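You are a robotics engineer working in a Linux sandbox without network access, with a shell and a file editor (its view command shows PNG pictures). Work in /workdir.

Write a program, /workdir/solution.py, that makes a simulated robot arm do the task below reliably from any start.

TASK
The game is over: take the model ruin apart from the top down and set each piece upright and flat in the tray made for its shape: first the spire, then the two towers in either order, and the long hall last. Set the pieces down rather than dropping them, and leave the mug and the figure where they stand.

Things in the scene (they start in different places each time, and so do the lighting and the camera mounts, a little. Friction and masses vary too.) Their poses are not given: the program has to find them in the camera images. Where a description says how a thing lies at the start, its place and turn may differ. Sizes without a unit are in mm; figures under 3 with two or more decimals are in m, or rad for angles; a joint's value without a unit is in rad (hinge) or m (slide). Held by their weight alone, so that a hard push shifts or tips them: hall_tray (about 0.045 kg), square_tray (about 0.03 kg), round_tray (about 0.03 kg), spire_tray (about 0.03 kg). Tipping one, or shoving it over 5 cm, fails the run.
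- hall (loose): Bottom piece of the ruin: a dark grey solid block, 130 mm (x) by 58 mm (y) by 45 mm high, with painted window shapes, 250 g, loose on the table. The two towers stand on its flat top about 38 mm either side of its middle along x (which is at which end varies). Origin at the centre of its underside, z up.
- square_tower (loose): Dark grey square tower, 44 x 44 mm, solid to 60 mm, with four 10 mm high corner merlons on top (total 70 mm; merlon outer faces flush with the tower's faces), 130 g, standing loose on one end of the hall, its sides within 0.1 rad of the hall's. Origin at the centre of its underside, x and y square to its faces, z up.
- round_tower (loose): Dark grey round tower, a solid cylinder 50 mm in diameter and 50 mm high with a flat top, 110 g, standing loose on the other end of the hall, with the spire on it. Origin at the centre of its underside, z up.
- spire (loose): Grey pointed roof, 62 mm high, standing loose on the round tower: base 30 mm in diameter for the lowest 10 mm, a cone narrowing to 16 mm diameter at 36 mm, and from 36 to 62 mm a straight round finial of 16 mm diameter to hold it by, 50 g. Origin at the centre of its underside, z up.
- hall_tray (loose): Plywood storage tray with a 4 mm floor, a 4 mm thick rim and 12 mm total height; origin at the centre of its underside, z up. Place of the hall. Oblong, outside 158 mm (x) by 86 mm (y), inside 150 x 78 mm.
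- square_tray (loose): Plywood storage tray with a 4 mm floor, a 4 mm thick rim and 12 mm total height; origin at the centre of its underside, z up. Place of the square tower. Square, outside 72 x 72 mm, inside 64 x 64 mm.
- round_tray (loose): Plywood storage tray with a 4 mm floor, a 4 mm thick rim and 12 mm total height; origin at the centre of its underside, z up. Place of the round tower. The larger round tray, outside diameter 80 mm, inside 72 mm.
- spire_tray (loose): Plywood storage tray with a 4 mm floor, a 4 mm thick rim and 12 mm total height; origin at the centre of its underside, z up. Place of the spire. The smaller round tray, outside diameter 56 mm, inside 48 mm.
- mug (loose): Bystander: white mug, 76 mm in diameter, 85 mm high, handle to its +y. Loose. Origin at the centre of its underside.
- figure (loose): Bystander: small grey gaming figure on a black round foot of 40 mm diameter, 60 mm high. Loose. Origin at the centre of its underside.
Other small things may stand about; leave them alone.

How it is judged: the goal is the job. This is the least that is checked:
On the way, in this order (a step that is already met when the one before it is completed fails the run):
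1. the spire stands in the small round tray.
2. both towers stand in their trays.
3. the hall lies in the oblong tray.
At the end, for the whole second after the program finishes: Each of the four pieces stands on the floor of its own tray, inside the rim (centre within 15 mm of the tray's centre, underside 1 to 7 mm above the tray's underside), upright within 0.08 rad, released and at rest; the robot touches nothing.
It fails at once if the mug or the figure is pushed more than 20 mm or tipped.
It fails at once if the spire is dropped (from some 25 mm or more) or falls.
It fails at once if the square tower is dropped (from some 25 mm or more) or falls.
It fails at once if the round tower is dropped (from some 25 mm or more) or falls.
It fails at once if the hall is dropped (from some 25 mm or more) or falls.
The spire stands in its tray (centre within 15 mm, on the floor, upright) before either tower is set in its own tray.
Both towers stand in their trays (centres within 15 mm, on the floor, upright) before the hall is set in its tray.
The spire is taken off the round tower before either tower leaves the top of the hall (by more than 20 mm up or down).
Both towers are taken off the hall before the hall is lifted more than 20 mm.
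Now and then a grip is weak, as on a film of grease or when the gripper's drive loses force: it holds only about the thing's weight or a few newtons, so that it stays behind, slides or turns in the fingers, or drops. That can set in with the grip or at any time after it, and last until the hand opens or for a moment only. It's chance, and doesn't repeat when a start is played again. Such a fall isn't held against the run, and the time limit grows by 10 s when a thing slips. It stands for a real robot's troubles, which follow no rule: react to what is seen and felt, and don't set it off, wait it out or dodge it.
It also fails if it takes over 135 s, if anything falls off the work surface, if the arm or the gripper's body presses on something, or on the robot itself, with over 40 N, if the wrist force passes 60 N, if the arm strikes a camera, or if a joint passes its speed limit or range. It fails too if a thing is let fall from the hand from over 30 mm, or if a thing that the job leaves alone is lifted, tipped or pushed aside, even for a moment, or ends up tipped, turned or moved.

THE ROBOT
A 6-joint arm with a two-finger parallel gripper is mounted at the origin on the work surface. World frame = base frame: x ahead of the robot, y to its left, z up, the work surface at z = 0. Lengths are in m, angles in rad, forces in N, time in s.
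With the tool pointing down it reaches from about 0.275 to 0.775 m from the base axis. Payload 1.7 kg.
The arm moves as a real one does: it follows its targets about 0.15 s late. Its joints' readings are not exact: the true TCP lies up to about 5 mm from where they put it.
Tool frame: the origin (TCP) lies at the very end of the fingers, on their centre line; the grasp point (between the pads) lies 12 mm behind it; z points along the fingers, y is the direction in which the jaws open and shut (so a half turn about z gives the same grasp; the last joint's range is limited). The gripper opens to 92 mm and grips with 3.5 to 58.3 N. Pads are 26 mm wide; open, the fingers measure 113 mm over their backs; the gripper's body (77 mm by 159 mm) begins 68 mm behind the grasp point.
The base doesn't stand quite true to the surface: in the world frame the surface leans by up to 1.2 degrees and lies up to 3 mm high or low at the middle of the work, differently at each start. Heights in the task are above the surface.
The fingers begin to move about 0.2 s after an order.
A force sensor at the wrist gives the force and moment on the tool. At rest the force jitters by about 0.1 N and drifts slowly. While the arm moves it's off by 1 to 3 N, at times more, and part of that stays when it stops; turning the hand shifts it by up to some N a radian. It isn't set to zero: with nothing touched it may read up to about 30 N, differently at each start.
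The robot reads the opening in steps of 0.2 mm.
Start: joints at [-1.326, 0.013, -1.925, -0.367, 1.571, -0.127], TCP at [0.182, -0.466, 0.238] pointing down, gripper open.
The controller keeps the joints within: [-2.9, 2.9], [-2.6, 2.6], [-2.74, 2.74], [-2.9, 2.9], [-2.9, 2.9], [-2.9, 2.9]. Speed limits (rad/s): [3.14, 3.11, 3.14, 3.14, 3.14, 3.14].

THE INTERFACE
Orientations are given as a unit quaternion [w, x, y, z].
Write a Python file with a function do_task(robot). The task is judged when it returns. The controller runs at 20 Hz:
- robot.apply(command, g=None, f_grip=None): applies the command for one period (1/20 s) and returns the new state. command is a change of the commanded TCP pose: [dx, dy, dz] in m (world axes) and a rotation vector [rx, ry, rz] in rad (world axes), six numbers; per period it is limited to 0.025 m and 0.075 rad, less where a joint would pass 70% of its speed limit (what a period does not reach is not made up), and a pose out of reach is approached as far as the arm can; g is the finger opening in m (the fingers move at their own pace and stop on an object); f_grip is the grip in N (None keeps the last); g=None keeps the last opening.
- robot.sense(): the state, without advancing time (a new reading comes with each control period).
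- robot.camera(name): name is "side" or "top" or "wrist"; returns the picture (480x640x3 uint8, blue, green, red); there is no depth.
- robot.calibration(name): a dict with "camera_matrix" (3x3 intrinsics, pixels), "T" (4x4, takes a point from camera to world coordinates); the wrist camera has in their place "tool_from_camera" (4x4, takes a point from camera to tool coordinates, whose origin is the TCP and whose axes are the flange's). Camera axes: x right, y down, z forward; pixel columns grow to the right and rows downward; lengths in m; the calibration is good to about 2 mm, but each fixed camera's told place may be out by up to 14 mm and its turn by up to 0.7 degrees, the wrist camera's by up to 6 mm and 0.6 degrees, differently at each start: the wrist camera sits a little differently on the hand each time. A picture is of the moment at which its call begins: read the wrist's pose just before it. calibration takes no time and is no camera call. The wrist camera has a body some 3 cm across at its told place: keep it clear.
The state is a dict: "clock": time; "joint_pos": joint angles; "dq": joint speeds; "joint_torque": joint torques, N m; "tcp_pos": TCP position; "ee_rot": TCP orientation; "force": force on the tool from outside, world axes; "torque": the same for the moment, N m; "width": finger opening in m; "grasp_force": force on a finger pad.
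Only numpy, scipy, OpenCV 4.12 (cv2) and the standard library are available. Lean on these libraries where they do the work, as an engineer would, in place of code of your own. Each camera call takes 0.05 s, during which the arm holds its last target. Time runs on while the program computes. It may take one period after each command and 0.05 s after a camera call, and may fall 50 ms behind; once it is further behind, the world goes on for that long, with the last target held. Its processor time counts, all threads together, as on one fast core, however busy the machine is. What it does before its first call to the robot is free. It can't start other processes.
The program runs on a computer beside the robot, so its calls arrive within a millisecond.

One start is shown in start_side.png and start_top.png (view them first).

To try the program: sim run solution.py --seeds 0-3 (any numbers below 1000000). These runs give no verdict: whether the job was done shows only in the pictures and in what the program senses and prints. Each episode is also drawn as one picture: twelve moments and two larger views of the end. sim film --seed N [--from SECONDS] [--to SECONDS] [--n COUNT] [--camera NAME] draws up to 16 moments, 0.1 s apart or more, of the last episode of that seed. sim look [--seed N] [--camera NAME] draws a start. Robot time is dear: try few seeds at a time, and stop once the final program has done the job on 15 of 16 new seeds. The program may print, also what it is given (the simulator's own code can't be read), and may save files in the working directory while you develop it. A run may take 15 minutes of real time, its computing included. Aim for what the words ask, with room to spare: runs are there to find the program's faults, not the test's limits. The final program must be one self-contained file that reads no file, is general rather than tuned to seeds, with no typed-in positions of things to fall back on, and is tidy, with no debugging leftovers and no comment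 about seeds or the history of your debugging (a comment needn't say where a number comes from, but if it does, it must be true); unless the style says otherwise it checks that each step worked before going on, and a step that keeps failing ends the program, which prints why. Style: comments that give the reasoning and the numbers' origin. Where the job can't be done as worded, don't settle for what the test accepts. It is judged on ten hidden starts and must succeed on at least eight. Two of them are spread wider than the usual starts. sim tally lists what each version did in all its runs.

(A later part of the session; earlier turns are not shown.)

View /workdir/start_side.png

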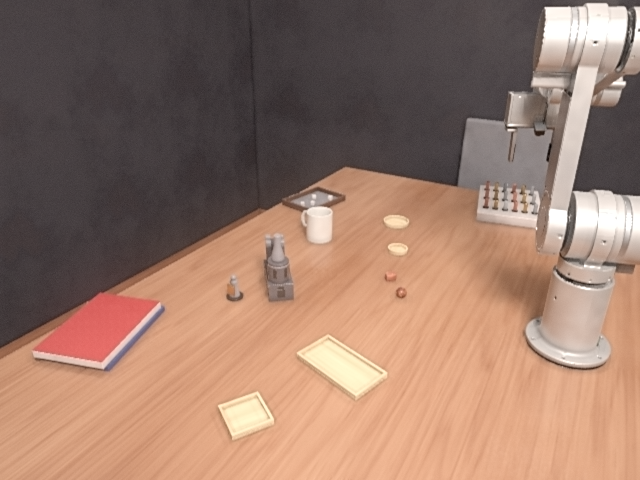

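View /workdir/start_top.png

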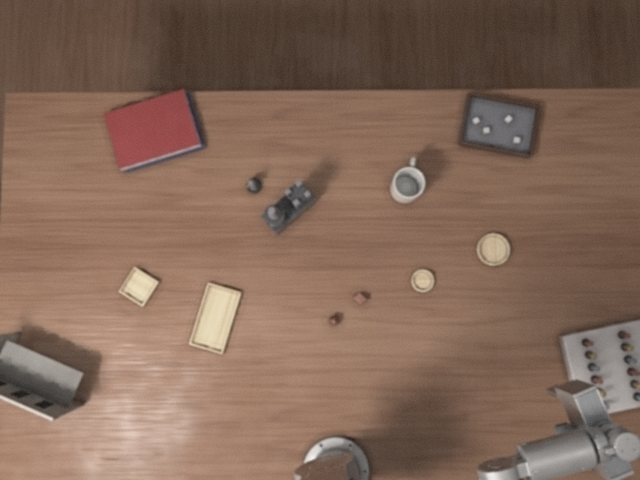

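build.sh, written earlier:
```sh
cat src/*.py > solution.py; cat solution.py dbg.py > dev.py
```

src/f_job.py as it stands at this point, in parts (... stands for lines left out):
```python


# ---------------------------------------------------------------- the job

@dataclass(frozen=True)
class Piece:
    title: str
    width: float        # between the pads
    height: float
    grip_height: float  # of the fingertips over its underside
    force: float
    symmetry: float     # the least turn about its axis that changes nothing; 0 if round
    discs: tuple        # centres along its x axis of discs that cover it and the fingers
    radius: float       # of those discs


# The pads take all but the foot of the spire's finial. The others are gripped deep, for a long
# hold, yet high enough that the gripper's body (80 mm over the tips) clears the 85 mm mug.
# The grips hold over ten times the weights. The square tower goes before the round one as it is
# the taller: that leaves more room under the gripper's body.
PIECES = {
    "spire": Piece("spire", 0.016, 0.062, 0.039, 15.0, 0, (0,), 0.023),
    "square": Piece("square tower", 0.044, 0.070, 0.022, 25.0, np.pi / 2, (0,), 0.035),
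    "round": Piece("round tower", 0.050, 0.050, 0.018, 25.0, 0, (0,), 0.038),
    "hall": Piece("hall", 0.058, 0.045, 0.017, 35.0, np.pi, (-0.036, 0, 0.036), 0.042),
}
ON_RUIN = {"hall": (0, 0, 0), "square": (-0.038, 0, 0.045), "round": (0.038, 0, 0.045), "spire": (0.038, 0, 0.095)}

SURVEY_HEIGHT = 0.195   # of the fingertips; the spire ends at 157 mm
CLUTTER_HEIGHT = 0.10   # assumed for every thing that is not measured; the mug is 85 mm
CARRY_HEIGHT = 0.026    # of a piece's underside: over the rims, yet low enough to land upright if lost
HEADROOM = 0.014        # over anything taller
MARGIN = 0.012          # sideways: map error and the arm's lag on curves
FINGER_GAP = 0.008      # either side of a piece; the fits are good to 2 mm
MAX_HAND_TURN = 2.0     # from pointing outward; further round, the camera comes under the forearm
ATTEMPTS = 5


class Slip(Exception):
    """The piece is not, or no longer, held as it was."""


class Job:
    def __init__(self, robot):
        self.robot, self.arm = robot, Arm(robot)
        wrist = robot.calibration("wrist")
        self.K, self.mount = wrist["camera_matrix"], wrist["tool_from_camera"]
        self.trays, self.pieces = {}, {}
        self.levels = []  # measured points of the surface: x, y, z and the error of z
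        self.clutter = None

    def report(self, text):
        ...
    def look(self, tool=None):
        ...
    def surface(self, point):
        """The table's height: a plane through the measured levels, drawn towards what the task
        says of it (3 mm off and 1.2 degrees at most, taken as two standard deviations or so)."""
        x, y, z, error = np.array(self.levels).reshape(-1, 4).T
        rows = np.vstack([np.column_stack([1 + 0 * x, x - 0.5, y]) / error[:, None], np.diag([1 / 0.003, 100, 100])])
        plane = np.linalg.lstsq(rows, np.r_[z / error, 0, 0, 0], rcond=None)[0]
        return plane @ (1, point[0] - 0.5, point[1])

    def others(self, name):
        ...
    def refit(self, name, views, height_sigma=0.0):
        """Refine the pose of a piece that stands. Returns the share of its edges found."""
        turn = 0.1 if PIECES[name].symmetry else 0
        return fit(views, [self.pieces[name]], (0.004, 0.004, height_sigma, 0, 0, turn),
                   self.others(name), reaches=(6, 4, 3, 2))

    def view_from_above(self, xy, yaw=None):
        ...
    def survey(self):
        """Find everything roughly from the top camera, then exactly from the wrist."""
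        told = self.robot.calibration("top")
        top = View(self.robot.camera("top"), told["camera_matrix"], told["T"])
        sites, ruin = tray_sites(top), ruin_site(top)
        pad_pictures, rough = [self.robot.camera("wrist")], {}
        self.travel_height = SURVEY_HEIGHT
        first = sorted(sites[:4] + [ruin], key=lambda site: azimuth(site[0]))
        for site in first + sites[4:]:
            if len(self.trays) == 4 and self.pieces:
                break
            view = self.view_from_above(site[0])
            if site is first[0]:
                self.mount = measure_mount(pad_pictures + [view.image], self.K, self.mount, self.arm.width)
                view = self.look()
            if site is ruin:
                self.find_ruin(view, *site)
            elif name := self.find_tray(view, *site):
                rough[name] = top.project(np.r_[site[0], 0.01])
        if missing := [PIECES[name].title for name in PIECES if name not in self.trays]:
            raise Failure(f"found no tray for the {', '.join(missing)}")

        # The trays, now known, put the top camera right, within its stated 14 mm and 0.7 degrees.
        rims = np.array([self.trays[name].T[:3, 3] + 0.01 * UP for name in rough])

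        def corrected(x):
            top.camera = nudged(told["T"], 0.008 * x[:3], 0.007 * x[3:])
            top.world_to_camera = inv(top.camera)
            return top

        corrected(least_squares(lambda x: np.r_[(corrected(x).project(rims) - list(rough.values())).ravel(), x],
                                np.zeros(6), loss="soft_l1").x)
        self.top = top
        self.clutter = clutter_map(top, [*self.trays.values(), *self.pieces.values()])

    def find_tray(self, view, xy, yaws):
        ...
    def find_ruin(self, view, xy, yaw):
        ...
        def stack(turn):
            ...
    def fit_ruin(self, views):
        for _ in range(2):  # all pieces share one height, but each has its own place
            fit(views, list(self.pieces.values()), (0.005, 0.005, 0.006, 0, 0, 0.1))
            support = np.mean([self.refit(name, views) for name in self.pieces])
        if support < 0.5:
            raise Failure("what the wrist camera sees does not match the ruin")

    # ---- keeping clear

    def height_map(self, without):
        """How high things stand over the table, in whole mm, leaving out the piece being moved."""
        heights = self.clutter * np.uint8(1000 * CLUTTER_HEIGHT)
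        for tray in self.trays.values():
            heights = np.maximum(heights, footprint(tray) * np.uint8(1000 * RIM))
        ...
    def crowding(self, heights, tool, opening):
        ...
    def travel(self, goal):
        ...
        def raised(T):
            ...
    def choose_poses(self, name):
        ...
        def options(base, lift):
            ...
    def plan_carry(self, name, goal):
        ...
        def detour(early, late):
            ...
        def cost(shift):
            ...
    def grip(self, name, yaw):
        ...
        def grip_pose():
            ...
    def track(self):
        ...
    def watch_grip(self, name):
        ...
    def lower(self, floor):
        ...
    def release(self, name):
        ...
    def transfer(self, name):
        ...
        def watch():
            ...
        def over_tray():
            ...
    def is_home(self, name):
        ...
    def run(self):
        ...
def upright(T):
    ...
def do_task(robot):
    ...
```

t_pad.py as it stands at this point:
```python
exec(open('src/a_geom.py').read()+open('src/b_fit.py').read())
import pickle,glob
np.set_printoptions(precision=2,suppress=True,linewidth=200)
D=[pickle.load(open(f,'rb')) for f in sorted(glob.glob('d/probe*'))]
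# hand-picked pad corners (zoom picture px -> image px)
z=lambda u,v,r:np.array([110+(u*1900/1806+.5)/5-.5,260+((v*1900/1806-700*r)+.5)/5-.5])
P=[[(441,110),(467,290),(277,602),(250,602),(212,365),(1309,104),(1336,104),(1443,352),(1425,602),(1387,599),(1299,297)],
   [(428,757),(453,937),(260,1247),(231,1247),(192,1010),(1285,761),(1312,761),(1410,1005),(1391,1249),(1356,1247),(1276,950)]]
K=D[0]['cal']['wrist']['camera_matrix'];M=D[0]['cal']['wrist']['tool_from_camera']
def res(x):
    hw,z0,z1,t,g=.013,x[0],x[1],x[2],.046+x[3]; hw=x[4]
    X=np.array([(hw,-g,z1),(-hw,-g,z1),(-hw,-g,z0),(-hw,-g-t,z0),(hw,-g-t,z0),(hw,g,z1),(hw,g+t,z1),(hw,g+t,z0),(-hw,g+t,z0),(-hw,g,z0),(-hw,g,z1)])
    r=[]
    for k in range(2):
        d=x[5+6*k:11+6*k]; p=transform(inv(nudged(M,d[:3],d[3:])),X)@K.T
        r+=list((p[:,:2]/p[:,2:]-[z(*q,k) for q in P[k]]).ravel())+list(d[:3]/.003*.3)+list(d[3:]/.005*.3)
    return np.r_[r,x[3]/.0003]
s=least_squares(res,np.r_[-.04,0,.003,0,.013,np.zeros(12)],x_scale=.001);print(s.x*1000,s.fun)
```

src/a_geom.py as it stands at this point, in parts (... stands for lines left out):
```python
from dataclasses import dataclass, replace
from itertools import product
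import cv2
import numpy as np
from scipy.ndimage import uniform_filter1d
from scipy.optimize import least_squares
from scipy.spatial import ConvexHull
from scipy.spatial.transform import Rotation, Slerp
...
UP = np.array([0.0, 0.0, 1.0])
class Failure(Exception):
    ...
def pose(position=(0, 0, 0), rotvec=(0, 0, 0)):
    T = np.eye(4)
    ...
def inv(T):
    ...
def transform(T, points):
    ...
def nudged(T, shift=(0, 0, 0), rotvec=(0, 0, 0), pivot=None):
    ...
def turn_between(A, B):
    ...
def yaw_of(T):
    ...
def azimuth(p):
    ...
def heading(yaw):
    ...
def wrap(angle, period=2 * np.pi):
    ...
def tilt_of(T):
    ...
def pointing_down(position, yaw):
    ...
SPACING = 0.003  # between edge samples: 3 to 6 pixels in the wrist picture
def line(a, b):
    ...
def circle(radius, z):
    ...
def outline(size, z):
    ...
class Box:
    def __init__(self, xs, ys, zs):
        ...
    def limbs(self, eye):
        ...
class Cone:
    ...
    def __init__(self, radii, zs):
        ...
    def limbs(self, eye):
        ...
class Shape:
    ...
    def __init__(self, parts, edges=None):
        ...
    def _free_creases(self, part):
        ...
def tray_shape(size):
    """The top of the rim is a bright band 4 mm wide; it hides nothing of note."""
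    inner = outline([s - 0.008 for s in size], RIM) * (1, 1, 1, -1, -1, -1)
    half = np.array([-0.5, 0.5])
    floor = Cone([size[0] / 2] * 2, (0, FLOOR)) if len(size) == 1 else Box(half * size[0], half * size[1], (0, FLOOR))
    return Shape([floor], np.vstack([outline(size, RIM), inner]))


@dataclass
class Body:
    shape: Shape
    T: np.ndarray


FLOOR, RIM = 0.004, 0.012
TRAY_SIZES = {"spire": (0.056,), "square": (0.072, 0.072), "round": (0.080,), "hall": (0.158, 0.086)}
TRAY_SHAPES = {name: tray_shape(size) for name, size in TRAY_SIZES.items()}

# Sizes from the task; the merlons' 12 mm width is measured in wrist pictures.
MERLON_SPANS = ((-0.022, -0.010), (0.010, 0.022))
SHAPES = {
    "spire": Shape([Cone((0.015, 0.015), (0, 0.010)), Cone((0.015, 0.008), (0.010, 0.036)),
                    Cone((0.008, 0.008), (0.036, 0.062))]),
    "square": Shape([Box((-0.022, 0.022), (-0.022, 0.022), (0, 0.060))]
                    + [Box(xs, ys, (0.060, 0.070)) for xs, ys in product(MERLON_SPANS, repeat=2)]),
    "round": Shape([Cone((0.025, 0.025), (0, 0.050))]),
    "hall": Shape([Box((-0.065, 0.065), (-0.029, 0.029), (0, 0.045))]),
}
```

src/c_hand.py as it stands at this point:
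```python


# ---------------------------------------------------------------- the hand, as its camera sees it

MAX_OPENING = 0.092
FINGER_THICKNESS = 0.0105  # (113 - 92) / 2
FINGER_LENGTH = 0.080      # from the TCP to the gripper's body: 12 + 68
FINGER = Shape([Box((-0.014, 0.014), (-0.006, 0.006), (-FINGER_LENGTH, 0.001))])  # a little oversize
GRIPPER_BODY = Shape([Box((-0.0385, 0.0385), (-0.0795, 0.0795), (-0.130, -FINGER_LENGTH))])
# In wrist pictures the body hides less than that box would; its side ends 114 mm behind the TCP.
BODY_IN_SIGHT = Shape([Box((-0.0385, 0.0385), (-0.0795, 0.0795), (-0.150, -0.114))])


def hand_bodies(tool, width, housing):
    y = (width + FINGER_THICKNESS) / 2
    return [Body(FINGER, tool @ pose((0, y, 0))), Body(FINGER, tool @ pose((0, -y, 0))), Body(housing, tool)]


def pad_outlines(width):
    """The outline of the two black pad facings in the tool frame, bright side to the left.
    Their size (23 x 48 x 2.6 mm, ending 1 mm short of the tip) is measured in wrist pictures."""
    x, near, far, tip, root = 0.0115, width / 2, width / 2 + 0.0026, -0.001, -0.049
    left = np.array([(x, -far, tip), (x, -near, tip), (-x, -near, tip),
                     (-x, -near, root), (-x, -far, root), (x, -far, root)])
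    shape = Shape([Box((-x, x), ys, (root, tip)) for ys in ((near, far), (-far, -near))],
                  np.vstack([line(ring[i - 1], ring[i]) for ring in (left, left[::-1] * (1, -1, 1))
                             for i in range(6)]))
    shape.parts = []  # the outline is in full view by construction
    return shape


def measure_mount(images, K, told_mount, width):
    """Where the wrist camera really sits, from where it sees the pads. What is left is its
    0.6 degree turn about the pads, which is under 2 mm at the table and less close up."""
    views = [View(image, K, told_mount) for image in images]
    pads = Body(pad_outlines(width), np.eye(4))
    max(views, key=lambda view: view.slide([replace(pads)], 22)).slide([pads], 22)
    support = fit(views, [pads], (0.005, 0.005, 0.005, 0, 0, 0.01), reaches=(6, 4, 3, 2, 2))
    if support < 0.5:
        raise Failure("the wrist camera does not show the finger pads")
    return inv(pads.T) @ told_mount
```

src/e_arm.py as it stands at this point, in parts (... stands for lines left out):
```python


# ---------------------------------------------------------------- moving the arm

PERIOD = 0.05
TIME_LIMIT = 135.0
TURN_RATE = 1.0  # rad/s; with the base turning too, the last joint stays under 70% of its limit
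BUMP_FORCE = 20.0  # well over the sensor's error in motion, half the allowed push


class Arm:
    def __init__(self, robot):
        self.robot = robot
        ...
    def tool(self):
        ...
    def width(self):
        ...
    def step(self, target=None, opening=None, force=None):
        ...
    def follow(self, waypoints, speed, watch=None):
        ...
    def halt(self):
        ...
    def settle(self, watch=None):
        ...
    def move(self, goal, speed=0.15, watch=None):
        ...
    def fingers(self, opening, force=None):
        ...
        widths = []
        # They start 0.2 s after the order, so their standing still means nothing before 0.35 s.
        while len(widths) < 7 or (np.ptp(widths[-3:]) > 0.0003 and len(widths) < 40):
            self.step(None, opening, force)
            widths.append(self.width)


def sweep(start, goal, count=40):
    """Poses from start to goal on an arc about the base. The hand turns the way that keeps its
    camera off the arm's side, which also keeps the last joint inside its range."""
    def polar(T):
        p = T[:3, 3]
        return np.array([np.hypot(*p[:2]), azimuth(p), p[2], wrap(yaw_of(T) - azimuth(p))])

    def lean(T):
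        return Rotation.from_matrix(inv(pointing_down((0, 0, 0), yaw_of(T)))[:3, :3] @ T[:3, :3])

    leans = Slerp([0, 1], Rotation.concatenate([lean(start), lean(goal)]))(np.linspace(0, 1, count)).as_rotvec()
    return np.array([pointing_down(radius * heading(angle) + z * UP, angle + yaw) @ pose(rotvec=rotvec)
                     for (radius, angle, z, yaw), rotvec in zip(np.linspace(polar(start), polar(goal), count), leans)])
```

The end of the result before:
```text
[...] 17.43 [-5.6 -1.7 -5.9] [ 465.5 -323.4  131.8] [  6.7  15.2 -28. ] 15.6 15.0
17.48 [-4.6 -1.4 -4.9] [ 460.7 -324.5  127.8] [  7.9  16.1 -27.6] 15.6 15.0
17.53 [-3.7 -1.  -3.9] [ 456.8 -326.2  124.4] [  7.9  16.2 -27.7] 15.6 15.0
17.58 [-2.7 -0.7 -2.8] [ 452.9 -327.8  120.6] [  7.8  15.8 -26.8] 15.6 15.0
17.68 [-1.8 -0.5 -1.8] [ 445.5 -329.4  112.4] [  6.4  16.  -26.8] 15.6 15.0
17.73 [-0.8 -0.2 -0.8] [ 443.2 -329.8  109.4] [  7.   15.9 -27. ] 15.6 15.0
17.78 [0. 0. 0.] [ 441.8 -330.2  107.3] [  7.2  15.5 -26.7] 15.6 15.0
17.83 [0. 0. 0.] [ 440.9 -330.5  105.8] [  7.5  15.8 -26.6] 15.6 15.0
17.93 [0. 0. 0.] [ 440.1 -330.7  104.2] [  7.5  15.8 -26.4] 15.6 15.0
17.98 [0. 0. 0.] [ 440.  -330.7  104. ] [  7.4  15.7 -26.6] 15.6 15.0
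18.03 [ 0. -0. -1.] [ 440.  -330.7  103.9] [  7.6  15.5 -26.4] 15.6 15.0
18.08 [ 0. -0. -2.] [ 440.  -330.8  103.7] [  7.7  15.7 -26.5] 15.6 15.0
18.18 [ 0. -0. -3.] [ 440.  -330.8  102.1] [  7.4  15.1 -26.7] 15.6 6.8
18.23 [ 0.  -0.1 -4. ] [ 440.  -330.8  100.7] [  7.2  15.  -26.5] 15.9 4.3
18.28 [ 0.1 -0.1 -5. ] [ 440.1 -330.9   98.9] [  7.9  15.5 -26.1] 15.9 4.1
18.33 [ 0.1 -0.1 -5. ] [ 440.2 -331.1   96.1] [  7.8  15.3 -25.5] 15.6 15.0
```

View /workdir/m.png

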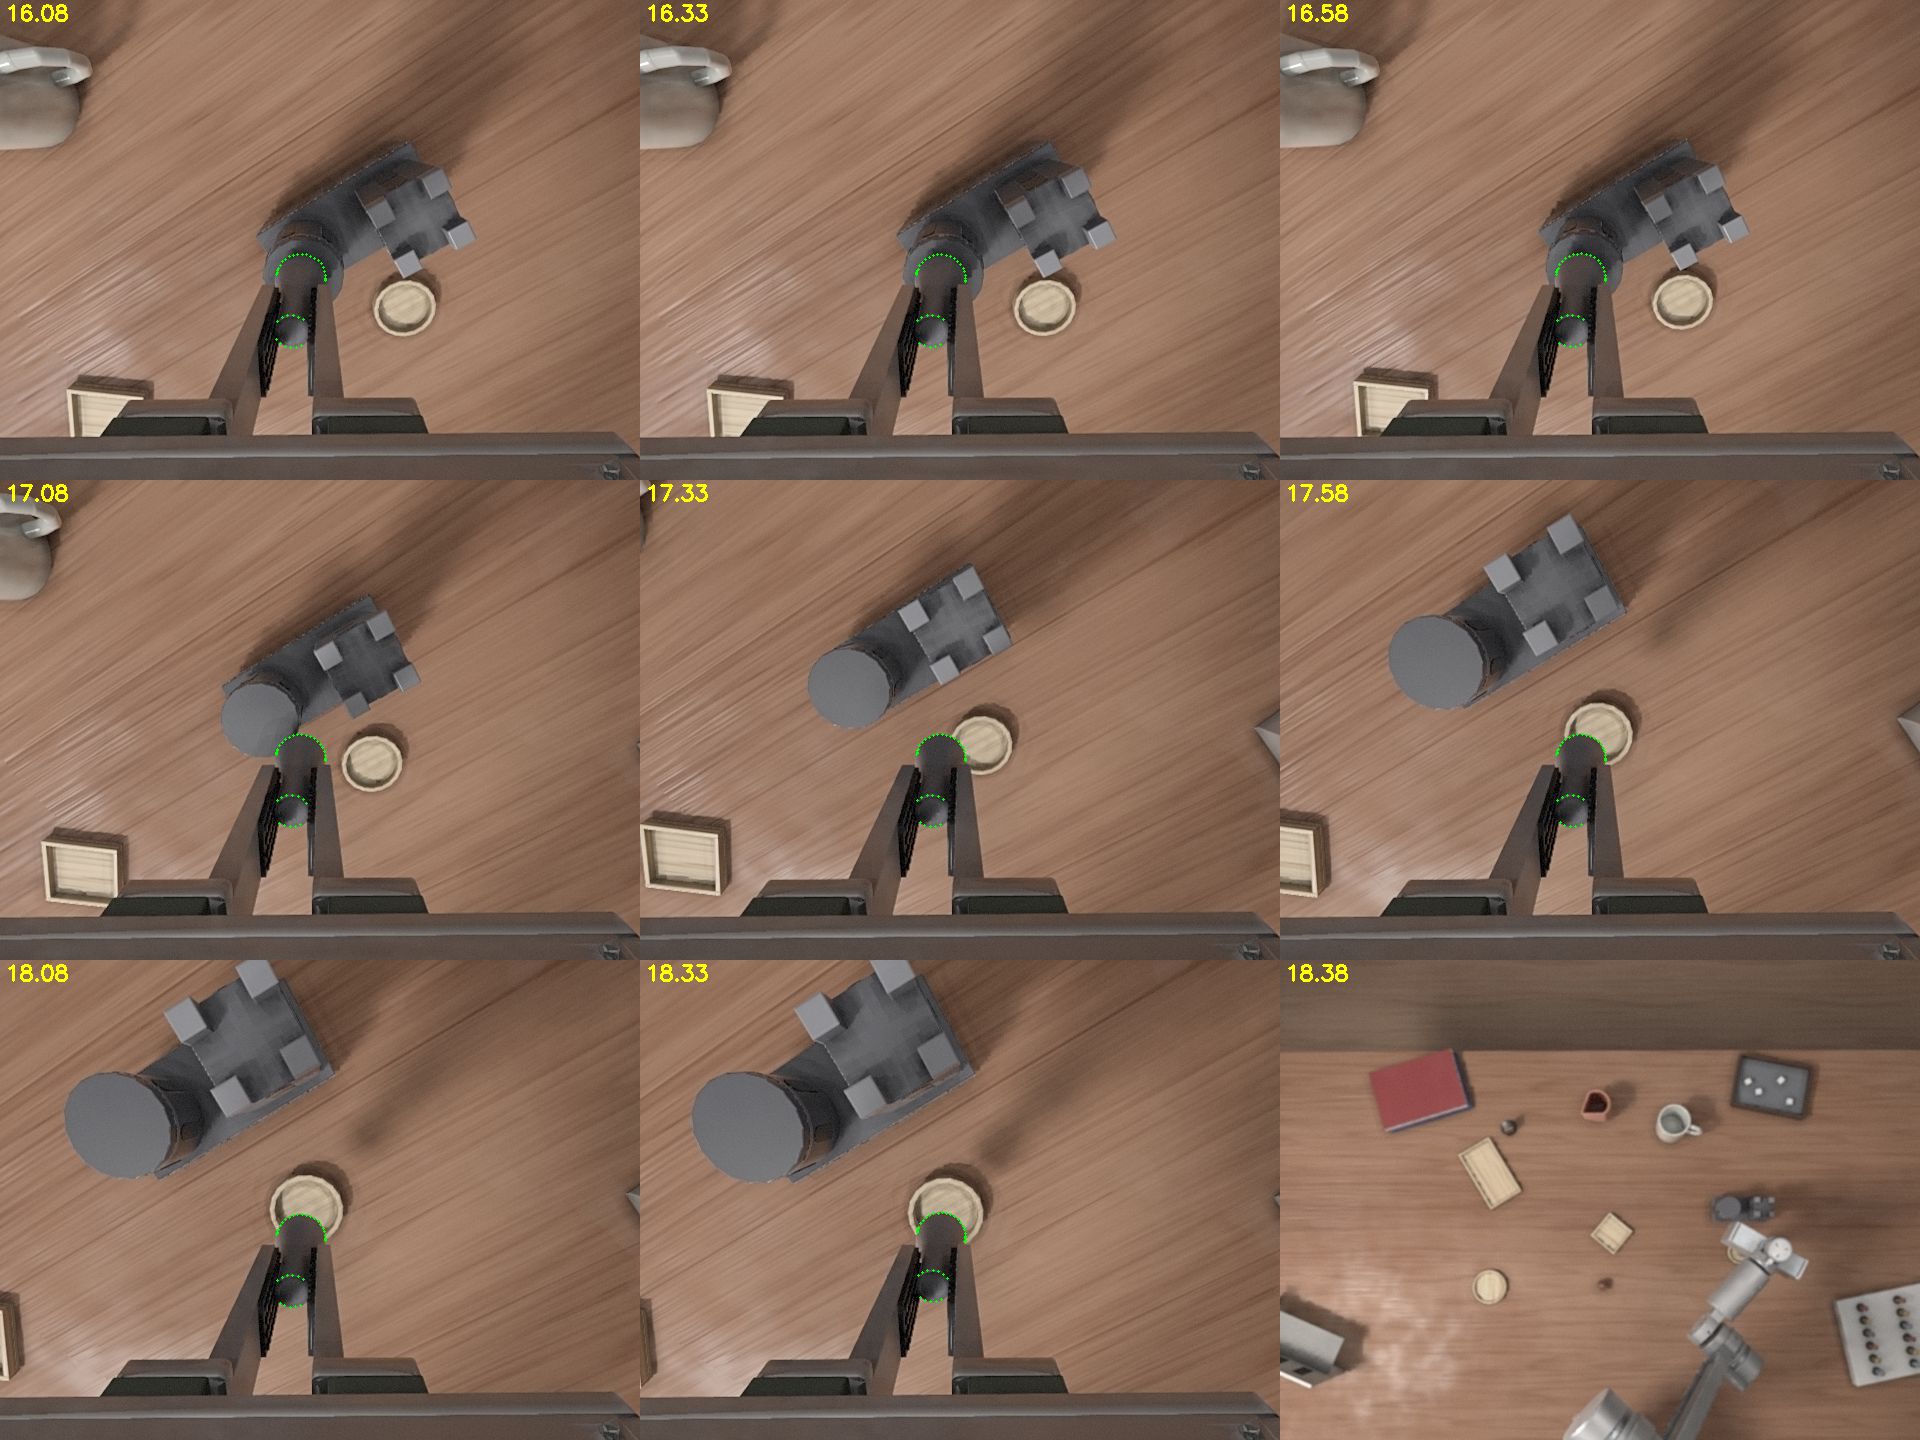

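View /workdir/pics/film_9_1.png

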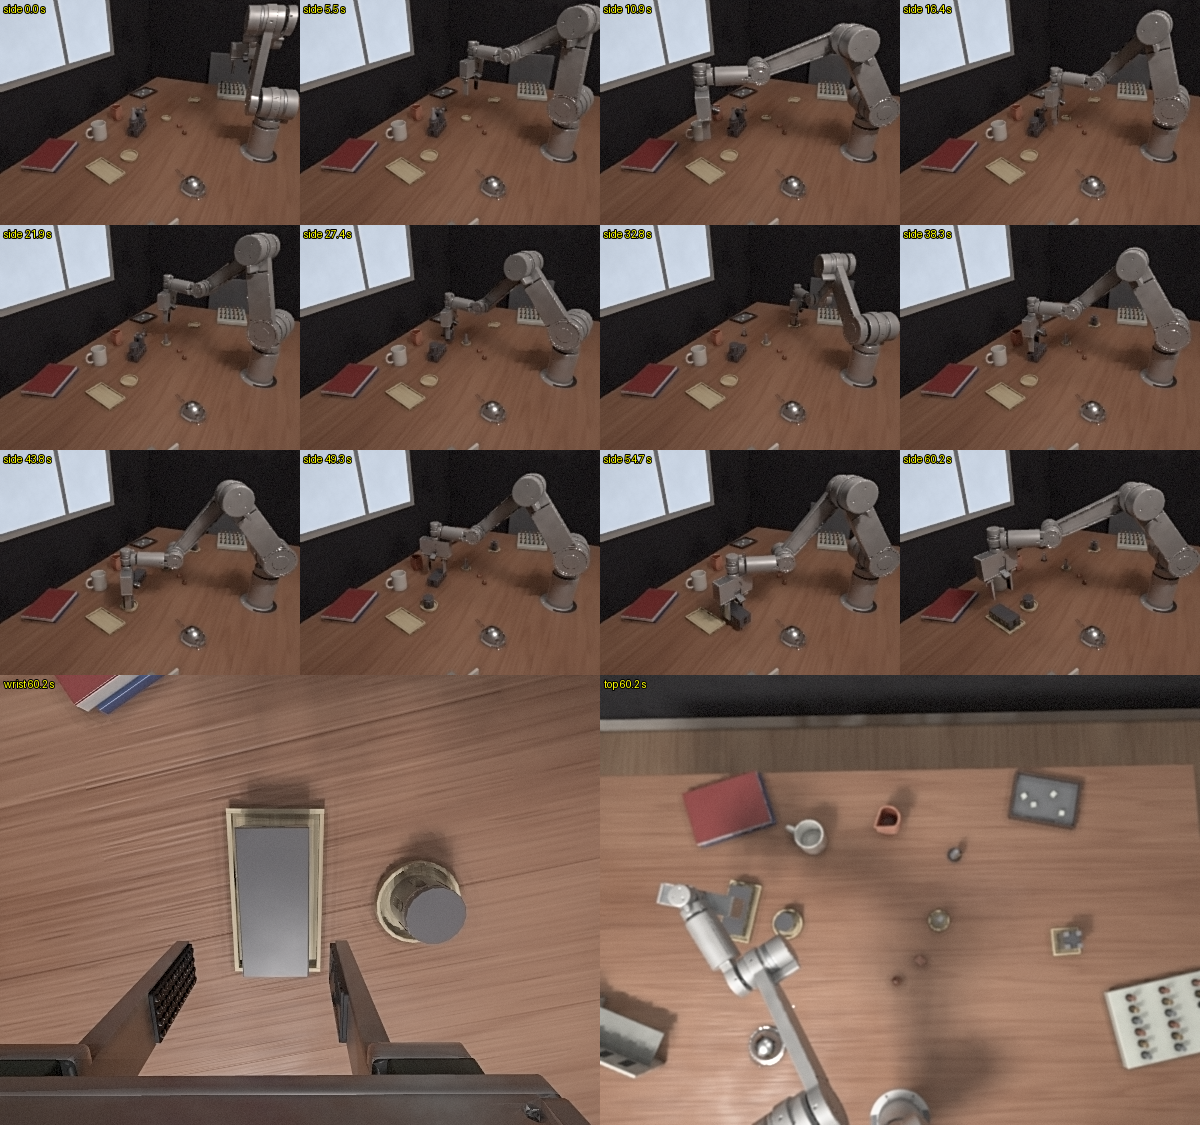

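```bash
cd /workdir; rm d/run_*; python3 - <<'E'
p='src/f_job.py';s=open(p).read()
a=s.index('@dataclass(frozen=True)');b=s.index('ON_RUIN')
s=s[:a]+'''@dataclass(frozen=True)
class Piece:
    title: str
    width: float        # between the pads
    height: float
    grip_height: float  # of the fingertips over its underside
    force: float
    symmetry: float     # the least turn about its axis that changes nothing; 0 if it is round
    discs: tuple        # centres along its x axis of discs that cover it and the fingers
    radius: float       # of those discs
    fallen: tuple = ()  # on its side: its tilt, the height on its axis to grip, the tips' reach past the axis


# The pads take all but the foot of the spire's finial. The others are gripped deep, for a long
# hold, yet high enough that the gripper's body (80 mm over the tips) clears the 85 mm mug.
# The grips are over ten times the weights. The square tower goes before the round one because
# it is the taller: that leaves more room under the gripper's body. A fallen spire rests on the
# edge of its base and the tip of its finial, which droops by 7 mm in 52.
PIECES = {
    "spire": Piece("spire", 0.016, 0.062, 0.039, 20.0, 0, (0,), 0.023, (np.pi / 2 + 7 / 52, 0.047, 0.007)),
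    "square": Piece("square tower", 0.044, 0.070, 0.022, 25.0, np.pi / 2, (0,), 0.035, (np.pi / 2, 0.032, 0.010)),
    "round": Piece("round tower", 0.050, 0.050, 0.018, 25.0, 0, (0,), 0.038, (np.pi / 2, 0.025, 0.010)),
    "hall": Piece("hall", 0.058, 0.045, 0.017, 35.0, np.pi, (-0.036, 0, 0.036), 0.042),
}
'''+s[b:]
a=s.index('    # ---- keeping clear')
s=s[:a]+'''    def locate(self, name):
        """Draw the open hand back and see where a piece now is."""
        body = self.pieces[name]
        self.arm.move(nudged(self.arm.target, max(self.travel_height - self.arm.target[2, 3], 0) * UP), 0.15)
        view, expected = self.look(), body.T[:3, 3]
        if self.refit(name, [view], 0.001) < 0.65:
            self.arm.step(None, MAX_OPENING)
            view = self.search(name, expected[:2]) or self.search(name, self.spot_from_top(name))
            if not view:
                raise Failure(f"the {PIECES[name].title} is lost, or lies in a way that cannot be made out")
        self.refit_tray(name, view)

    def search(self, name, xy):
        """Look for a dropped piece near a place: try every way it can rest, at every grey patch
        that nothing else explains. Returns the last picture, or None if it is not there."""
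        piece, shape, others = PIECES[name], SHAPES[name], self.others(name)
        tilts = [0, *piece.fallen[:1]]
        for _ in range(2):  # the second look is from right above the first one's find
            if not 0.33 < np.hypot(*xy) < 0.78:
                return None
            view = self.view_from_above(xy)
            rows, columns = np.indices(view.image.shape[:2])
            known = grown(silhouette(view, others + view.blinds), 4) > 0
            known |= self.clutter[cells(view.on_plane(np.dstack([columns, rows]), 0.02))] > 0
            known[385:] = True  # the finger carriers and the gripper's body
            grey = cv2.morphologyEx(((dark_grey(view.image) > 0.35) & ~known).astype(np.uint8),
                                    cv2.MORPH_OPEN, np.ones((5, 5)))
            _, _, stats, centres = cv2.connectedComponentsWithStats(grey)
            patches = [k for k in 1 + np.argsort(-stats[1:, cv2.CC_STAT_AREA])[:2] if stats[k, cv2.CC_STAT_AREA] > 150]
            # On top of another piece it makes no patch, so its last place is tried too.
            places = [view.on_plane(centres[k], self.surface(xy) + 0.025)[:2] for k in patches] + [xy]

            def agreement(body):
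                drawn = silhouette(view, [body]) & ~known
                return (np.sum(drawn & grey) + 300) / (np.sum(drawn | grey) + 300)

            guesses = []
            for place, tilt in product(places, tilts):
                span = 2 * np.pi if tilt else piece.symmetry
                for yaw in np.arange(0, span + 0.01, np.pi / 12):
                    T = pose(rotvec=yaw * UP) @ pose(rotvec=(0, tilt, 0)) @ pose(-piece.height / 2 * UP)
                    body = Body(shape, nudged(T, (*place, 0)))
                    body.T = nudged(body.T, (self.ground(name, place) - lowest(body)) * UP)
                    guesses.append((view.slide([body], 25, others) + 0.5 * agreement(body), body))
            results = []
            for _, body in sorted(guesses, key=lambda guess: -guess[0])[:5]:
                # Flat first; then free to lean, as on a rim, which must fit clearly better to be believed.
                for lean, handicap in ((0, 0), (0.15, 0.08)):
                    turn = 0.15 if piece.symmetry or is_fallen(body) else 0
                    support = fit([view], [body], (0.005, 0.005, 0.002 + lean / 50, lean, lean, turn), others,
                                  reaches=(7, 5, 3, 2), pivot=centre_of(body))
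                    results.append((support + 0.5 * agreement(body) - handicap, support, replace(body)))
            _, support, body = max(results, key=lambda result: result[0])
            xy = centre_of(body)[:2]
        if support < 0.55 or agreement(body) < 0.4:
            return None
        self.pieces[name] = body
        self.report(f"found the {piece.title} {'on its side' if is_fallen(body) else 'standing'}")
        return view

    def spot_from_top(self, name):
        """With the arm out of the way, the place of the largest new grey patch on the table."""
        self.travel(self.parked)
        grey = (dark_grey(self.robot.camera("top")) > 0.5) & (grown(silhouette(self.top, self.others(name)), 4) == 0)
        grey = to_map(grey.astype(np.uint8), self.top, 0.025) & (1 - self.clutter) & IN_REACH
        density = cv2.blur(grey.astype(np.float32), (13, 13))
        return MAP_XY[np.unravel_index(np.argmax(density), MAP_SHAPE)]

    def refit_tray(self, name, view, held=()):
        """Trays are light, so look again in case one was knocked."""
        tray, others = replace(self.trays[name]), [*(self.others(name) if held else self.pieces.values()), *held]
        sigma = (0.003, 0.003, 0, 0, 0, 0.05 if PIECES[name].symmetry else 0)
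        for reach in (0, 20):
            if reach:
                view.slide([tray], reach, others)
            if len(view.visible_edges([tray], others)[0]) > 25 and fit([view], [tray], sigma, others) > 0.7:
                self.trays[name] = tray
                return

    def is_home(self, name):
        """Does the piece, as last seen, stand with its whole foot inside its tray's rim?"""
        body, inside = self.pieces[name], np.array(TRAY_SIZES[name]) / 2 - 0.004
        foot = transform(inv(self.trays[name].T) @ body.T, body.shape.corners[body.shape.corners[:, 2] == 0])
        reach = np.hypot(*foot[:, :2].T).max() if len(inside) == 1 else abs(foot[:, :2]).max(0)
        # With 2 mm to spare it cannot be resting on the rim.
        return tilt_of(body.T) < 0.06 and np.all(reach < inside - 0.002)

    # ---- keeping clear

    def height_map(self, without):
        """How high things stand over the table, in whole mm, leaving out the piece being moved."""
        heights = self.clutter * np.uint8(1000 * CLUTTER_HEIGHT)
        for tray in self.trays.values():
            heights = np.maximum(heights, footprint(tray) * np.uint8(1000 * RIM))
        for body in self.others(without):
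            heights = np.maximum(heights, footprint(body) * np.uint8(1000 * (highest(body) - self.surface(body.T[:3, 3]))))
        return heights

    def ground(self, name, xy):
        """The height of what a piece would rest on at a place: another piece, a tray or the table."""
        cell = cells(np.asarray(xy))
        return max([self.surface(xy)] + [highest(body) for body in self.others(name) if footprint(body)[cell]]
                   + [self.surface(xy) + FLOOR for tray in self.trays.values() if footprint(tray)[cell]])

    def open_spot(self, name):
        """A patch of bare table near a piece, with room for a leaning hand, in easy reach."""
        room = cv2.distanceTransform((self.height_map(name) == 0).astype(np.uint8), cv2.DIST_L2, 5) * CELL
        distance = np.linalg.norm(MAP_XY - centre_of(self.pieces[name])[:2], axis=-1)
        easy = (abs(np.linalg.norm(MAP_XY, axis=-1) - 0.52) < 0.10) & (MAP_XY[..., 0] > 0.3)
        merit = np.where(easy, np.minimum(room, 0.11) - 0.1 * distance, -1)
        xy = MAP_XY[np.unravel_index(np.argmax(merit), MAP_SHAPE)]
        return np.r_[xy, self.surface(xy)]

    def travel(self, goal):
        """Take the empty hand to a pose by way of a height that clears everything."""
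        def raised(T):
            return nudged(T, max(self.travel_height - T[2, 3], 0) * UP)

        self.arm.follow([raised(self.arm.target)], 0.2)
        self.arm.follow(sweep(self.arm.target, raised(goal)), 0.4)
        self.arm.move(goal, 0.2)

    def choose(self, name, grasps, goals):
        """Of some grasps (tool poses in the piece's frame) and goals (poses of the piece), the pair
        with the most room for the hand and the least turning. Returns its crowding as well."""
        heights = grown(self.height_map(name), 0.008 / CELL) / 1000
        hand = hand_points(PIECES[name].width + 2 * FINGER_GAP, self.mount)

        def rate(tool):
            """How far things reach up into the hand, summed over its points; and the hand's turn."""
            points = transform(tool, hand)
            under = heights[cells(points)]
            crowding = np.maximum(under + self.surface(tool[:3, 3]) - points[:, 2], 0) @ (under > 0)
            return crowding, wrap(yaw_of(tool) - azimuth(tool[:3, 3]))

        choices = []
        for grasp in grasps:
            if can_take(self.pieces[name].T @ grasp):
                crowded, turn = rate(self.pieces[name].T @ grasp)
                for goal in goals:
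                    if can_take(goal @ grasp):
                        crowded_there, turn_there = rate(goal @ grasp)
                        cost = 0.3 * (abs(turn) + abs(turn_there)) + 0.5 * abs(turn - turn_there)
                        choices.append((cost + 50 * (crowded + crowded_there), grasp, goal, crowded + crowded_there))
        return min(choices, key=lambda choice: choice[0])[1:] if choices else (None, None, np.inf)

    def plan_carry(self, name, goal):
        """Tool poses that take the held piece to over a goal, low and round things rather than over
        them, since a piece may fall. Also says which of the poses have bare table under them."""
        piece, heights = PIECES[name], self.height_map(name)
        near, under = grown(heights, (piece.radius + MARGIN) / CELL), grown(heights, piece.radius / CELL)
        near_clutter = grown(self.clutter, (piece.radius + MARGIN) / CELL)
        poses = sweep(self.arm.target, goal @ inv(self.held.T), 240)  # some 5 mm apart at most
        discs = np.stack([(poses @ self.held.T @ (x, 0, piece.height / 2, 1))[:, :3] for x in piece.discs], axis=1)
        s = np.linspace(0, 1, len(poses))
        sideways = heading(azimuth(poses[-1, :3, 3] - poses[0, :3, 3]) + np.pi / 2)

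        def detour(early, late):
            """Swerves that peak early and late in the move; both together make a wide bow."""
            return np.outer((1 - (2 * s - 1) ** 4) * (early * (1 - s) + late * s), sideways)

        def cost(shift):
            path, at = poses[:, :2, 3] + shift[:, :2], cells(discs[1:] + shift[1:, None])
            radius, tall = np.hypot(*path.T), near[at].max(1)
            # 0.36 to 0.76 m is well inside the reach at every height used.
            strays = radius.min() < min(0.36, *radius[[0, -1]]) or radius.max() > max(0.76, *radius[[0, -1]])
            # A stretch over a rim costs about 4 times one over bare table, over a bystander 40 times.
            prices = 1 + 2 * (tall > 0) + 0.1 * tall + 30 * near_clutter[at].max(1)
            return np.linalg.norm(np.diff(path, axis=0), axis=1) @ prices + 100 * strays

        shift = min((detour(*swerve) for swerve in product(np.linspace(-0.24, 0.24, 17), repeat=2)), key=cost)
        poses[:, :3, 3] += shift
        at = cells(discs + shift[:, None])

        def along_path(points):
            return np.einsum("nij,kj->nki", poses[:, :3], np.insert(points, 3, 1, axis=1))

        # How far each pose must rise for the piece, and for the hand, to clear what is under them.
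        foot = along_path(transform(self.held.T, self.held.shape.corners))[..., 2].min(1)
        hand = along_path(hand_points(piece.width, self.mount))
        rise = np.maximum(np.maximum(near[at].max(1) / 1000 + HEADROOM, CARRY_HEIGHT) - foot,
                          (grown(heights, MARGIN / CELL)[cells(hand)] / 1000 + HEADROOM - hand[..., 2]).max(1))
        needed = poses[:, 2, 3] + rise + self.surface(poses[:, :3, 3].T)
        # Climb before an obstacle and come down after it, at 45 degrees.
        run = np.r_[0, np.cumsum(np.linalg.norm(np.diff(poses[:, :2, 3], axis=0), axis=1))]
        poses[:, 2, 3] = np.max(needed - abs(run[:, None] - run), axis=1)
        return poses, under[at].max(1) == 0

    # ---- holding

    def grip(self, name, grasp):
        """Look at a piece from close by, and close the fingers on it."""
        piece, body, arm = PIECES[name], self.pieces[name], self.arm
        arm.step(None, piece.width + 2 * FINGER_GAP)
        hover = body.T @ grasp
        hover[2, 3] = highest(body) + 0.02
        self.travel(hover)
        views = [self.look()]
        if self.ruin_view:
            # While nothing has been moved, the first look at the ruin adds parallax.
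            views.append(self.ruin_view)
            self.fit_ruin(views)
            self.levels.append((*self.pieces["hall"].T[:3, 3], 0.001))
            self.ruin_view = None
        if self.refit(name, views) < 0.4:
            raise Slip("is not where it was")
        goal = body.T @ grasp
        arm.follow([nudged(goal, (hover[2, 3] - goal[2, 3]) * UP)], 0.05)
        tip_room = min(lowest(finger) for finger in hand_bodies(goal, arm.width, GRIPPER_BODY)) - lowest(body)
        if tip_room > 0.006:
            arm.move(goal, 0.08)
        elif self.feel_down(lambda T: T[2, 3] - goal[2, 3], 0.0):  # the tips may meet the table first
            arm.move(nudged(arm.target, 0.001 * UP))
        arm.fingers(0.0, piece.force)
        if abs(arm.width - piece.width) > 0.004:
            raise Slip(f"was not gripped: the fingers stopped at {1000 * arm.width:.0f} mm")
        self.held = Body(body.shape, inv(arm.tool) @ body.T)
        self.held.T = nudged(self.held.T, (0, -centre_of(self.held)[1], 0))  # the fingers centre it
        self.track()
        self.gripped_as = self.held.T

    def in_hand(self, tool=None):
        """The held piece in the world frame."""
        return Body(self.held.shape, (self.arm.tool if tool is None else tool) @ self.held.T)

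    def track(self, slides=(0,)):
        """Measure how the piece sits in the hand, starting from some guesses of how far it has
        slid. The pads let it move only in their own plane. Returns the share of its edges found."""
        view, down = self.look(np.eye(4)), -self.arm.tool[2, :3] * (1, 0, 1)
        guesses = [replace(self.held, T=nudged(self.held.T, slide * down)) for slide in slides]
        supports = [fit([view], [guess], (0.002, 0.0005, 0.005, 0, 0.03, 0), reaches=(7, 3, 2),
                        pivot=np.array([0, 0, -0.012])) for guess in guesses]
        self.held = guesses[np.argmax(supports)]
        return max(supports)

    def time_to_look(self):
        """A picture costs a control period, so one is taken after every third command."""
        self.periods += 1
        return self.periods % 3 == 0

    def is_empty(self, name):
        return self.arm.width < PIECES[name].width - 0.004

    def check_grip(self, name, look=False):
        """Feel the grip, and now and then look at it."""
        if self.is_empty(name):
            raise Slip("left the fingers")
        if self.arm.state["grasp_force"] < 0.4 * PIECES[name].force:
            raise Slip(f"is held with only {self.arm.state['grasp_force']:.1f} N")
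        if self.time_to_look() or look:
            self.held.T = self.gripped_as  # measured afresh each time, so that errors do not add up
            support = self.track()
            slid = np.linalg.norm(self.held.T[:3, 3] - self.gripped_as[:3, 3])
            turned = np.linalg.norm(turn_between(self.gripped_as, self.held.T))
            # A firm grip reads within about 2 mm and 0.03 rad.
            if slid > 0.004 or turned > 0.07 or support < 0.3:
                raise Slip(f"moved in the fingers ({1000 * slid:.0f} mm, {turned:.2f} rad)")

    def feel_down(self, gap, overrun, watch=None):
        """Go down until the wrist feels a touch, or until `gap`, the room expected under a given
        tool pose, is overrun by so much. Returns whether there was a touch."""
        arm = self.arm
        unloaded = arm.state["force"][2]
        while gap(arm.tool) > -overrun:
            # The last 7 mm go at 12 mm/s: the arm's lag then carries it under 2 mm past the touch.
            room = gap(arm.target)
            speed = np.clip(6 * (room - 0.005), 0.012, 0.08) if room > -overrun - 0.002 else 0
            arm.step(nudged(arm.target, -speed * PERIOD * UP))
            push = arm.state["force"][2] - unloaded
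            if push > (2.0 if gap(arm.tool) < 0.01 else 5.0):  # the sensor errs more at speed
                arm.halt()
                return True
            unloaded += 0.1 * push
            if watch:
                watch()
        return False

    def set_down(self, name, floor):
        """Lower the held piece onto something at about this height, and let go. Under a weak grip
        the touch is not felt, as the piece slides up the pads: then it is seen to have landed."""
        def watch():
            if self.is_empty(name):
                raise Slip("left the fingers")
            if self.time_to_look():
                self.track()

        start = self.arm.target[2, 3] - (lowest(self.in_hand(self.arm.target)) - floor)

        def gap(tool):
            return min(lowest(self.in_hand(tool)) - floor, tool[2, 3] - start)

        felt = self.feel_down(gap, 0.007, watch)
        self.report(f"DEBUG landed {felt} {1000 * (lowest(self.in_hand()) - floor):.1f} tray {1000 * (self.trays[name].T[2, 3] + FLOOR - floor):.1f}")
        self.let_go(name)
        return felt

    def let_go(self, name):
        if self.held:
            self.pieces[name], self.held = self.in_hand(), None
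            if tilt_of(self.pieces[name].T) < 0.4:  # it rocks back onto its foot
                self.pieces[name].T = pose(self.pieces[name].T[:3, 3], yaw_of(self.pieces[name].T) * UP)
        self.arm.fingers(PIECES[name].width + 2 * FINGER_GAP)

    def rescue(self, name, path, stops):
        """The grip has weakened on a path: put the piece down at the nearest of the stops (index
        on the path: height of the ground), unless it has already come down by itself."""
        arm = self.arm
        self.track(np.arange(0, 0.035, 0.008))

        def watch():
            if self.time_to_look():
                self.track()
            body = self.in_hand()
            if self.is_empty(name) or lowest(body) < self.ground(name, centre_of(body)[:2]) + 0.003:
                raise Slip("came down")

        run = np.r_[0, np.cumsum(np.linalg.norm(np.diff(path[:, :3, 3], axis=0), axis=1))]
        here = np.argmin(np.linalg.norm(path[:, :3, 3] - arm.target[:3, 3], axis=1))
        stop = min(stops, key=lambda k: abs(run[k] - run[here]) + path[k, 2, 3] - stops[k])
        watch()
        if abs(run[stop] - run[here]) > 0.003:
            sag = max(lowest(Body(self.held.shape, arm.tool @ self.gripped_as)) - lowest(self.in_hand()), 0)
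            way = path[here:stop + 1] if stop > here else path[stop:here + 1][::-1]
            arm.follow([nudged(T, sag * UP) for T in way], 0.12, watch)
            arm.settle(watch)
        self.set_down(name, stops[stop])

    def carry(self, name, grasp, goal, tray=None):
        """Pick a piece up and put it down in a given pose. A goal in a tray moves with the tray."""
        self.grip(name, grasp)
        arm, origin, floor = self.arm, lowest(self.pieces[name]), lowest(Body(SHAPES[name], goal))
        path, bare = self.plan_carry(name, goal)
        stops = {k: self.surface(path[k, :3, 3]) for k in np.flatnonzero(bare)} | {0: origin, len(path) - 1: floor}

        def watch():
            self.check_grip(name)

        try:
            self.check_grip(name)
            arm.move(path[0], 0.06, watch)
            self.check_grip(name, look=True)  # did it come along?
            arm.follow(path, 0.18, watch)
            arm.settle(watch)
        except Slip as slip:
            self.report(f"the {PIECES[name].title} {slip}")
            self.rescue(name, path, stops)
            return
        if tray:
            self.refit_tray(name, self.look(), [self.in_hand()])
            goal = self.trays[name].T @ inv(tray.T) @ goal
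            aim = goal @ inv(self.held.T)
            arm.follow([nudged(aim, (arm.target[2, 3] - aim[2, 3]) * UP)], 0.05)
        if self.set_down(name, floor):
            body = self.pieces[name]
            self.levels.append((*body.T[:2, 3], lowest(body) - (FLOOR if tray else 0), 0.002))

    # ---- the steps

    def take_to_tray(self, name):
        piece, tray = PIECES[name], self.trays[name]
        turns = np.arange(0, 2 * np.pi - 0.01, piece.symmetry or np.pi / 6)
        floor = (*tray.T[:2, 3], self.surface(tray.T[:3, 3]) + FLOOR)
        grasp, goal, _ = self.choose(name, [pointing_down(piece.grip_height * UP, turn) for turn in turns],
                                     [pose(floor, (yaw_of(tray.T) + turn) * UP) for turn in turns])
        if grasp is None:
            raise Failure(f"the hand cannot get at the {piece.title}")
        self.carry(name, grasp, goal, tray)

    def stand_up(self, name):
        """One step in raising a fallen piece. It is gripped with the hand leaning halfway towards its
        top and put down with the hand leaning the other way. Where the arm cannot lean so, the piece
        is first moved, still lying, to a free place and turned across the arm."""
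        piece, spot = PIECES[name], self.open_spot(name)
        tilt, along, past = piece.fallen

        def grasps(lean, depth):
            return [pose(along * UP, (0, -lean, 0)) @ pointing_down(-depth * UP, flip) for flip in (0, np.pi)]

        grasp, goal, crowding = self.choose(name, grasps(tilt / 2, past),
                                            [pose(spot, turn * UP) for turn in np.arange(12) * np.pi / 6])
        if crowding > 0.01:
            lying = [Body(SHAPES[name], pose(spot, (azimuth(spot) + side) * UP) @ pose(rotvec=(0, tilt, 0)) @ pose(-along * UP))
                     for side in (-np.pi / 2, np.pi / 2)]
            grasp, goal, _ = self.choose(name, grasps(tilt, past), [nudged(b.T, (spot[2] - lowest(b)) * UP) for b in lying])
        if grasp is None:
            raise Failure(f"the hand cannot get at the fallen {piece.title}")
        self.carry(name, grasp, goal)

    def put_away(self, name):
        """Work on a piece until it is seen standing in its tray."""
        for _ in range(ATTEMPTS):
            try:
                if is_fallen(self.pieces[name]):
                    self.stand_up(name)
                else:
                    self.take_to_tray(name)
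            except Slip as slip:
                self.report(f"the {PIECES[name].title} {slip}")
                self.let_go(name)
            self.locate(name)
            if self.is_home(name):
                self.report(f"the {PIECES[name].title} stands in its tray DEBUG {(1000 * transform(inv(self.trays[name].T), self.pieces[name].T[:3, 3])).round(1)}")
                return
        raise Failure(f"the {PIECES[name].title} is not in its tray after {ATTEMPTS} tries")

    def run(self):
        self.survey()
        for name in PIECES:
            self.put_away(name)


def do_task(robot):
    job = Job(robot)
    try:
        job.run()
    except Failure as failure:
        job.report(f"giving up: {failure}")
'''
s=s.replace("ATTEMPTS = 5","ATTEMPTS = 7")
s=s.replace('''        self.clutter = None
''','''        self.top = self.clutter = self.ruin_view = None
        self.held = self.gripped_as = None  # the piece in the tool frame: now, and when gripped
        self.periods = 0
        self.parked = self.arm.tool  # out of the top camera's way

    @property
    def travel_height(self):
        """For the empty hand: 35 mm over the tallest thing."""
        if self.clutter is None:
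            return SURVEY_HEIGHT
        return max(CLUTTER_HEIGHT + 0.01, *map(highest, self.pieces.values())) + 0.035
''').replace("        self.travel_height = SURVEY_HEIGHT\n","")
s=s.replace("return plane @ (1, point[0] - 0.5, point[1])","return plane[0] + plane[1] * (point[0] - 0.5) + plane[2] * point[1]")
s=s.replace('''        """Refine the pose of a piece that stands. Returns the share of its edges found."""
        turn = 0.1 if PIECES[name].symmetry else 0
        return fit(views, [self.pieces[name]], (0.004, 0.004, height_sigma, 0, 0, turn),
                   self.others(name), reaches=(6, 4, 3, 2))''','''        """Refine the pose of a piece at rest. Returns the share of its edges found."""
        body = self.pieces[name]
        turn = 0.1 if PIECES[name].symmetry or is_fallen(body) else 0
        return fit(views, [body], (0.004, 0.004, height_sigma, 0, 0, turn), self.others(name), reaches=(6, 4, 3, 2))''')
open(p,'w').write(s)

p='src/a_geom.py';s=open(p).read()
s=s.replace('''    T: np.ndarray

''','''    T: np.ndarray


def lowest(body):
    return transform(body.T, body.shape.corners)[:, 2].min()


def highest(body):
    return transform(body.T, body.shape.corners)[:, 2].max()


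def centre_of(body):
    return transform(body.T, body.shape.corners[:, 2].max() / 2 * UP)


def is_fallen(body):
    return tilt_of(body.T) > 0.8

''')
open(p,'w').write(s)
p='src/c_hand.py';s=open(p).read()
s=s.replace('''

def pad_outlines''','''

def hand_points(width, mount):
    """Points on the fingers, the gripper's body and the 3 cm camera, in the tool frame."""
    camera = mount[:3, 3] + list(product((-0.018, 0.018), repeat=3))
    return np.vstack([transform(body.T, body.shape.edges[::3, :3]) for body in hand_bodies(np.eye(4), width, GRIPPER_BODY)]
                     + [camera])


def pad_outlines''')
open(p,'w').write(s)
p='src/e_arm.py';s=open(p).read()
s=s.replace('''

def sweep(''','''

def can_take(tool):
    """Whether the arm can safely take a tool pose near the table."""
    position, pointing = tool[:3, 3], tool[:3, 2]
    # More than 2 rad round from pointing outward, the camera comes under the forearm.
    if abs(wrap(yaw_of(tool) - azimuth(position))) > 2.0:
        return False
    if pointing[2] < -np.cos(0.5):
        return True
    # The hand leans freely sideways. Pointing it outward swings the forearm down to the table, and
    # pointing it inward costs reach. The wrist lies 224 mm behind the TCP (from the joint readings).
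    pitch = np.arctan2(pointing @ heading(azimuth(position - 0.224 * pointing)), -pointing[2])
    return -0.6 < pitch < 0.25 and 0.40 < np.hypot(*position[:2]) < 0.64


def sweep(''').replace("TIME_LIMIT = 135.0\n","")
open(p,'w').write(s)
E
sed -i '/^MAX_HAND_TURN/d' src/f_job.py; sh build.sh; sim run dev.py --seeds 2-5
```

```text
seed 2: ran (76.15 s, 1.25 s of it while the program computed)
  peaks (forces smoothed over 0.04 s; joint_speed as a share of its limit): {'wrist_N': 4.42, 'joint_speed': 0.45}
  printed:
     22.6 s: DEBUG landed True -3.9 tray -3.1
     24.5 s: the spire stands in its tray DEBUG [-1.1 -0.9  3.8]
     34.4 s: DEBUG landed True 1.1 tray 2.2
     36.3 s: the square tower stands in its tray DEBUG [-0.1  0.   2.9]
     49.2 s: DEBUG landed True 3.5 tray 1.4
     51.1 s: the round tower stands in its tray DEBUG [ 0.6 -1.   5.8]
     57.3 s: the hall is held with only 13.9 N
     57.3 s: the hall came down
     72.5 s: DEBUG landed True -2.4 tray -0.2
     74.5 s: the hall stands in its tray DEBUG [-0.6 -0.4  1.9]
    log d/run_16194349.pk
seed 3: ran (65.28 s, 1.03 s of it while the program computed)
  peaks (forces smoothed over 0.04 s; joint_speed as a share of its limit): {'wrist_N': 8.66, 'joint_speed': 0.28}
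  printed:
     19.3 s: DEBUG landed True -0.4 tray -2.4
     21.2 s: the spire stands in its tray DEBUG [-0.5 -0.9  6.3]
     33.1 s: DEBUG landed True 0.1 tray 1.4
     35.0 s: the square tower stands in its tray DEBUG [ 0.1 -1.5  2.7]
     48.4 s: DEBUG landed True -1.9 tray -2.8
     50.3 s: the round tower stands in its tray DEBUG [0.2 0.1 4.4]
     61.7 s: DEBUG landed True 0.8 tray 0.3
     63.7 s: the hall stands in its tray DEBUG [-1.  -0.3  3.4]
    log d/run_15736205.pk
seed 4: ran (64.76 s, 0.96 s of it while the program computed)
  peaks (forces smoothed over 0.04 s; joint_speed as a share of its limit): {'wrist_N': 10.76, 'joint_speed': 0.26}
  printed:
     22.6 s: DEBUG landed True -3.0 tray -1.6
     24.5 s: the spire stands in its tray DEBUG [ 1.6 -0.3  2.9]
     36.1 s: DEBUG landed True -1.1 tray 1.4
     37.9 s: the square tower stands in its tray DEBUG [1.3 0.2 1.5]
     48.3 s: DEBUG landed True -4.0 tray -0.6
     50.1 s: the round tower stands in its tray DEBUG [ 1.3 -0.5  1.2]
     61.2 s: DEBUG landed True -1.5 tray 2.1
     63.2 s: the hall stands in its tray DEBUG [ 0.1 -0.6  7.7]
    log d/run_15726860.pk
seed 5: ran (70.78 s, 0.97 s of it while the program computed)
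  peaks (forces smoothed over 0.04 s; joint_speed as a share of its limit): {'wrist_N': 5.52, 'joint_speed': 0.43}
  printed:
     26.4 s: DEBUG landed True -2.3 tray -0.2
     28.1 s: the spire stands in its tray DEBUG [ 0.1 -1.2  2.2]
     40.3 s: DEBUG landed True 0.7 tray 2.1
     42.2 s: the square tower stands in its tray DEBUG [-0.6 -1.   2.4]
     51.3 s: DEBUG landed True -3.1 tray -0.4
     53.2 s: the round tower stands in its tray DEBUG [ 1.  -0.7  1.7]
     67.2 s: DEBUG landed True -0.6 tray 1.3
     69.2 s: the hall stands in its tray DEBUG [-0.4 -0.7  1.9]
    log d/run_15794051.pk
seed 2 drawn, picture: /workdir/pics/film_13_2.png
seed 3 drawn, picture: /workdir/pics/film_13_3.png
seed 4 drawn, picture: /workdir/pics/film_13_4.png
seed 5 drawn, picture: /workdir/pics/film_13_5.png
4 run
```

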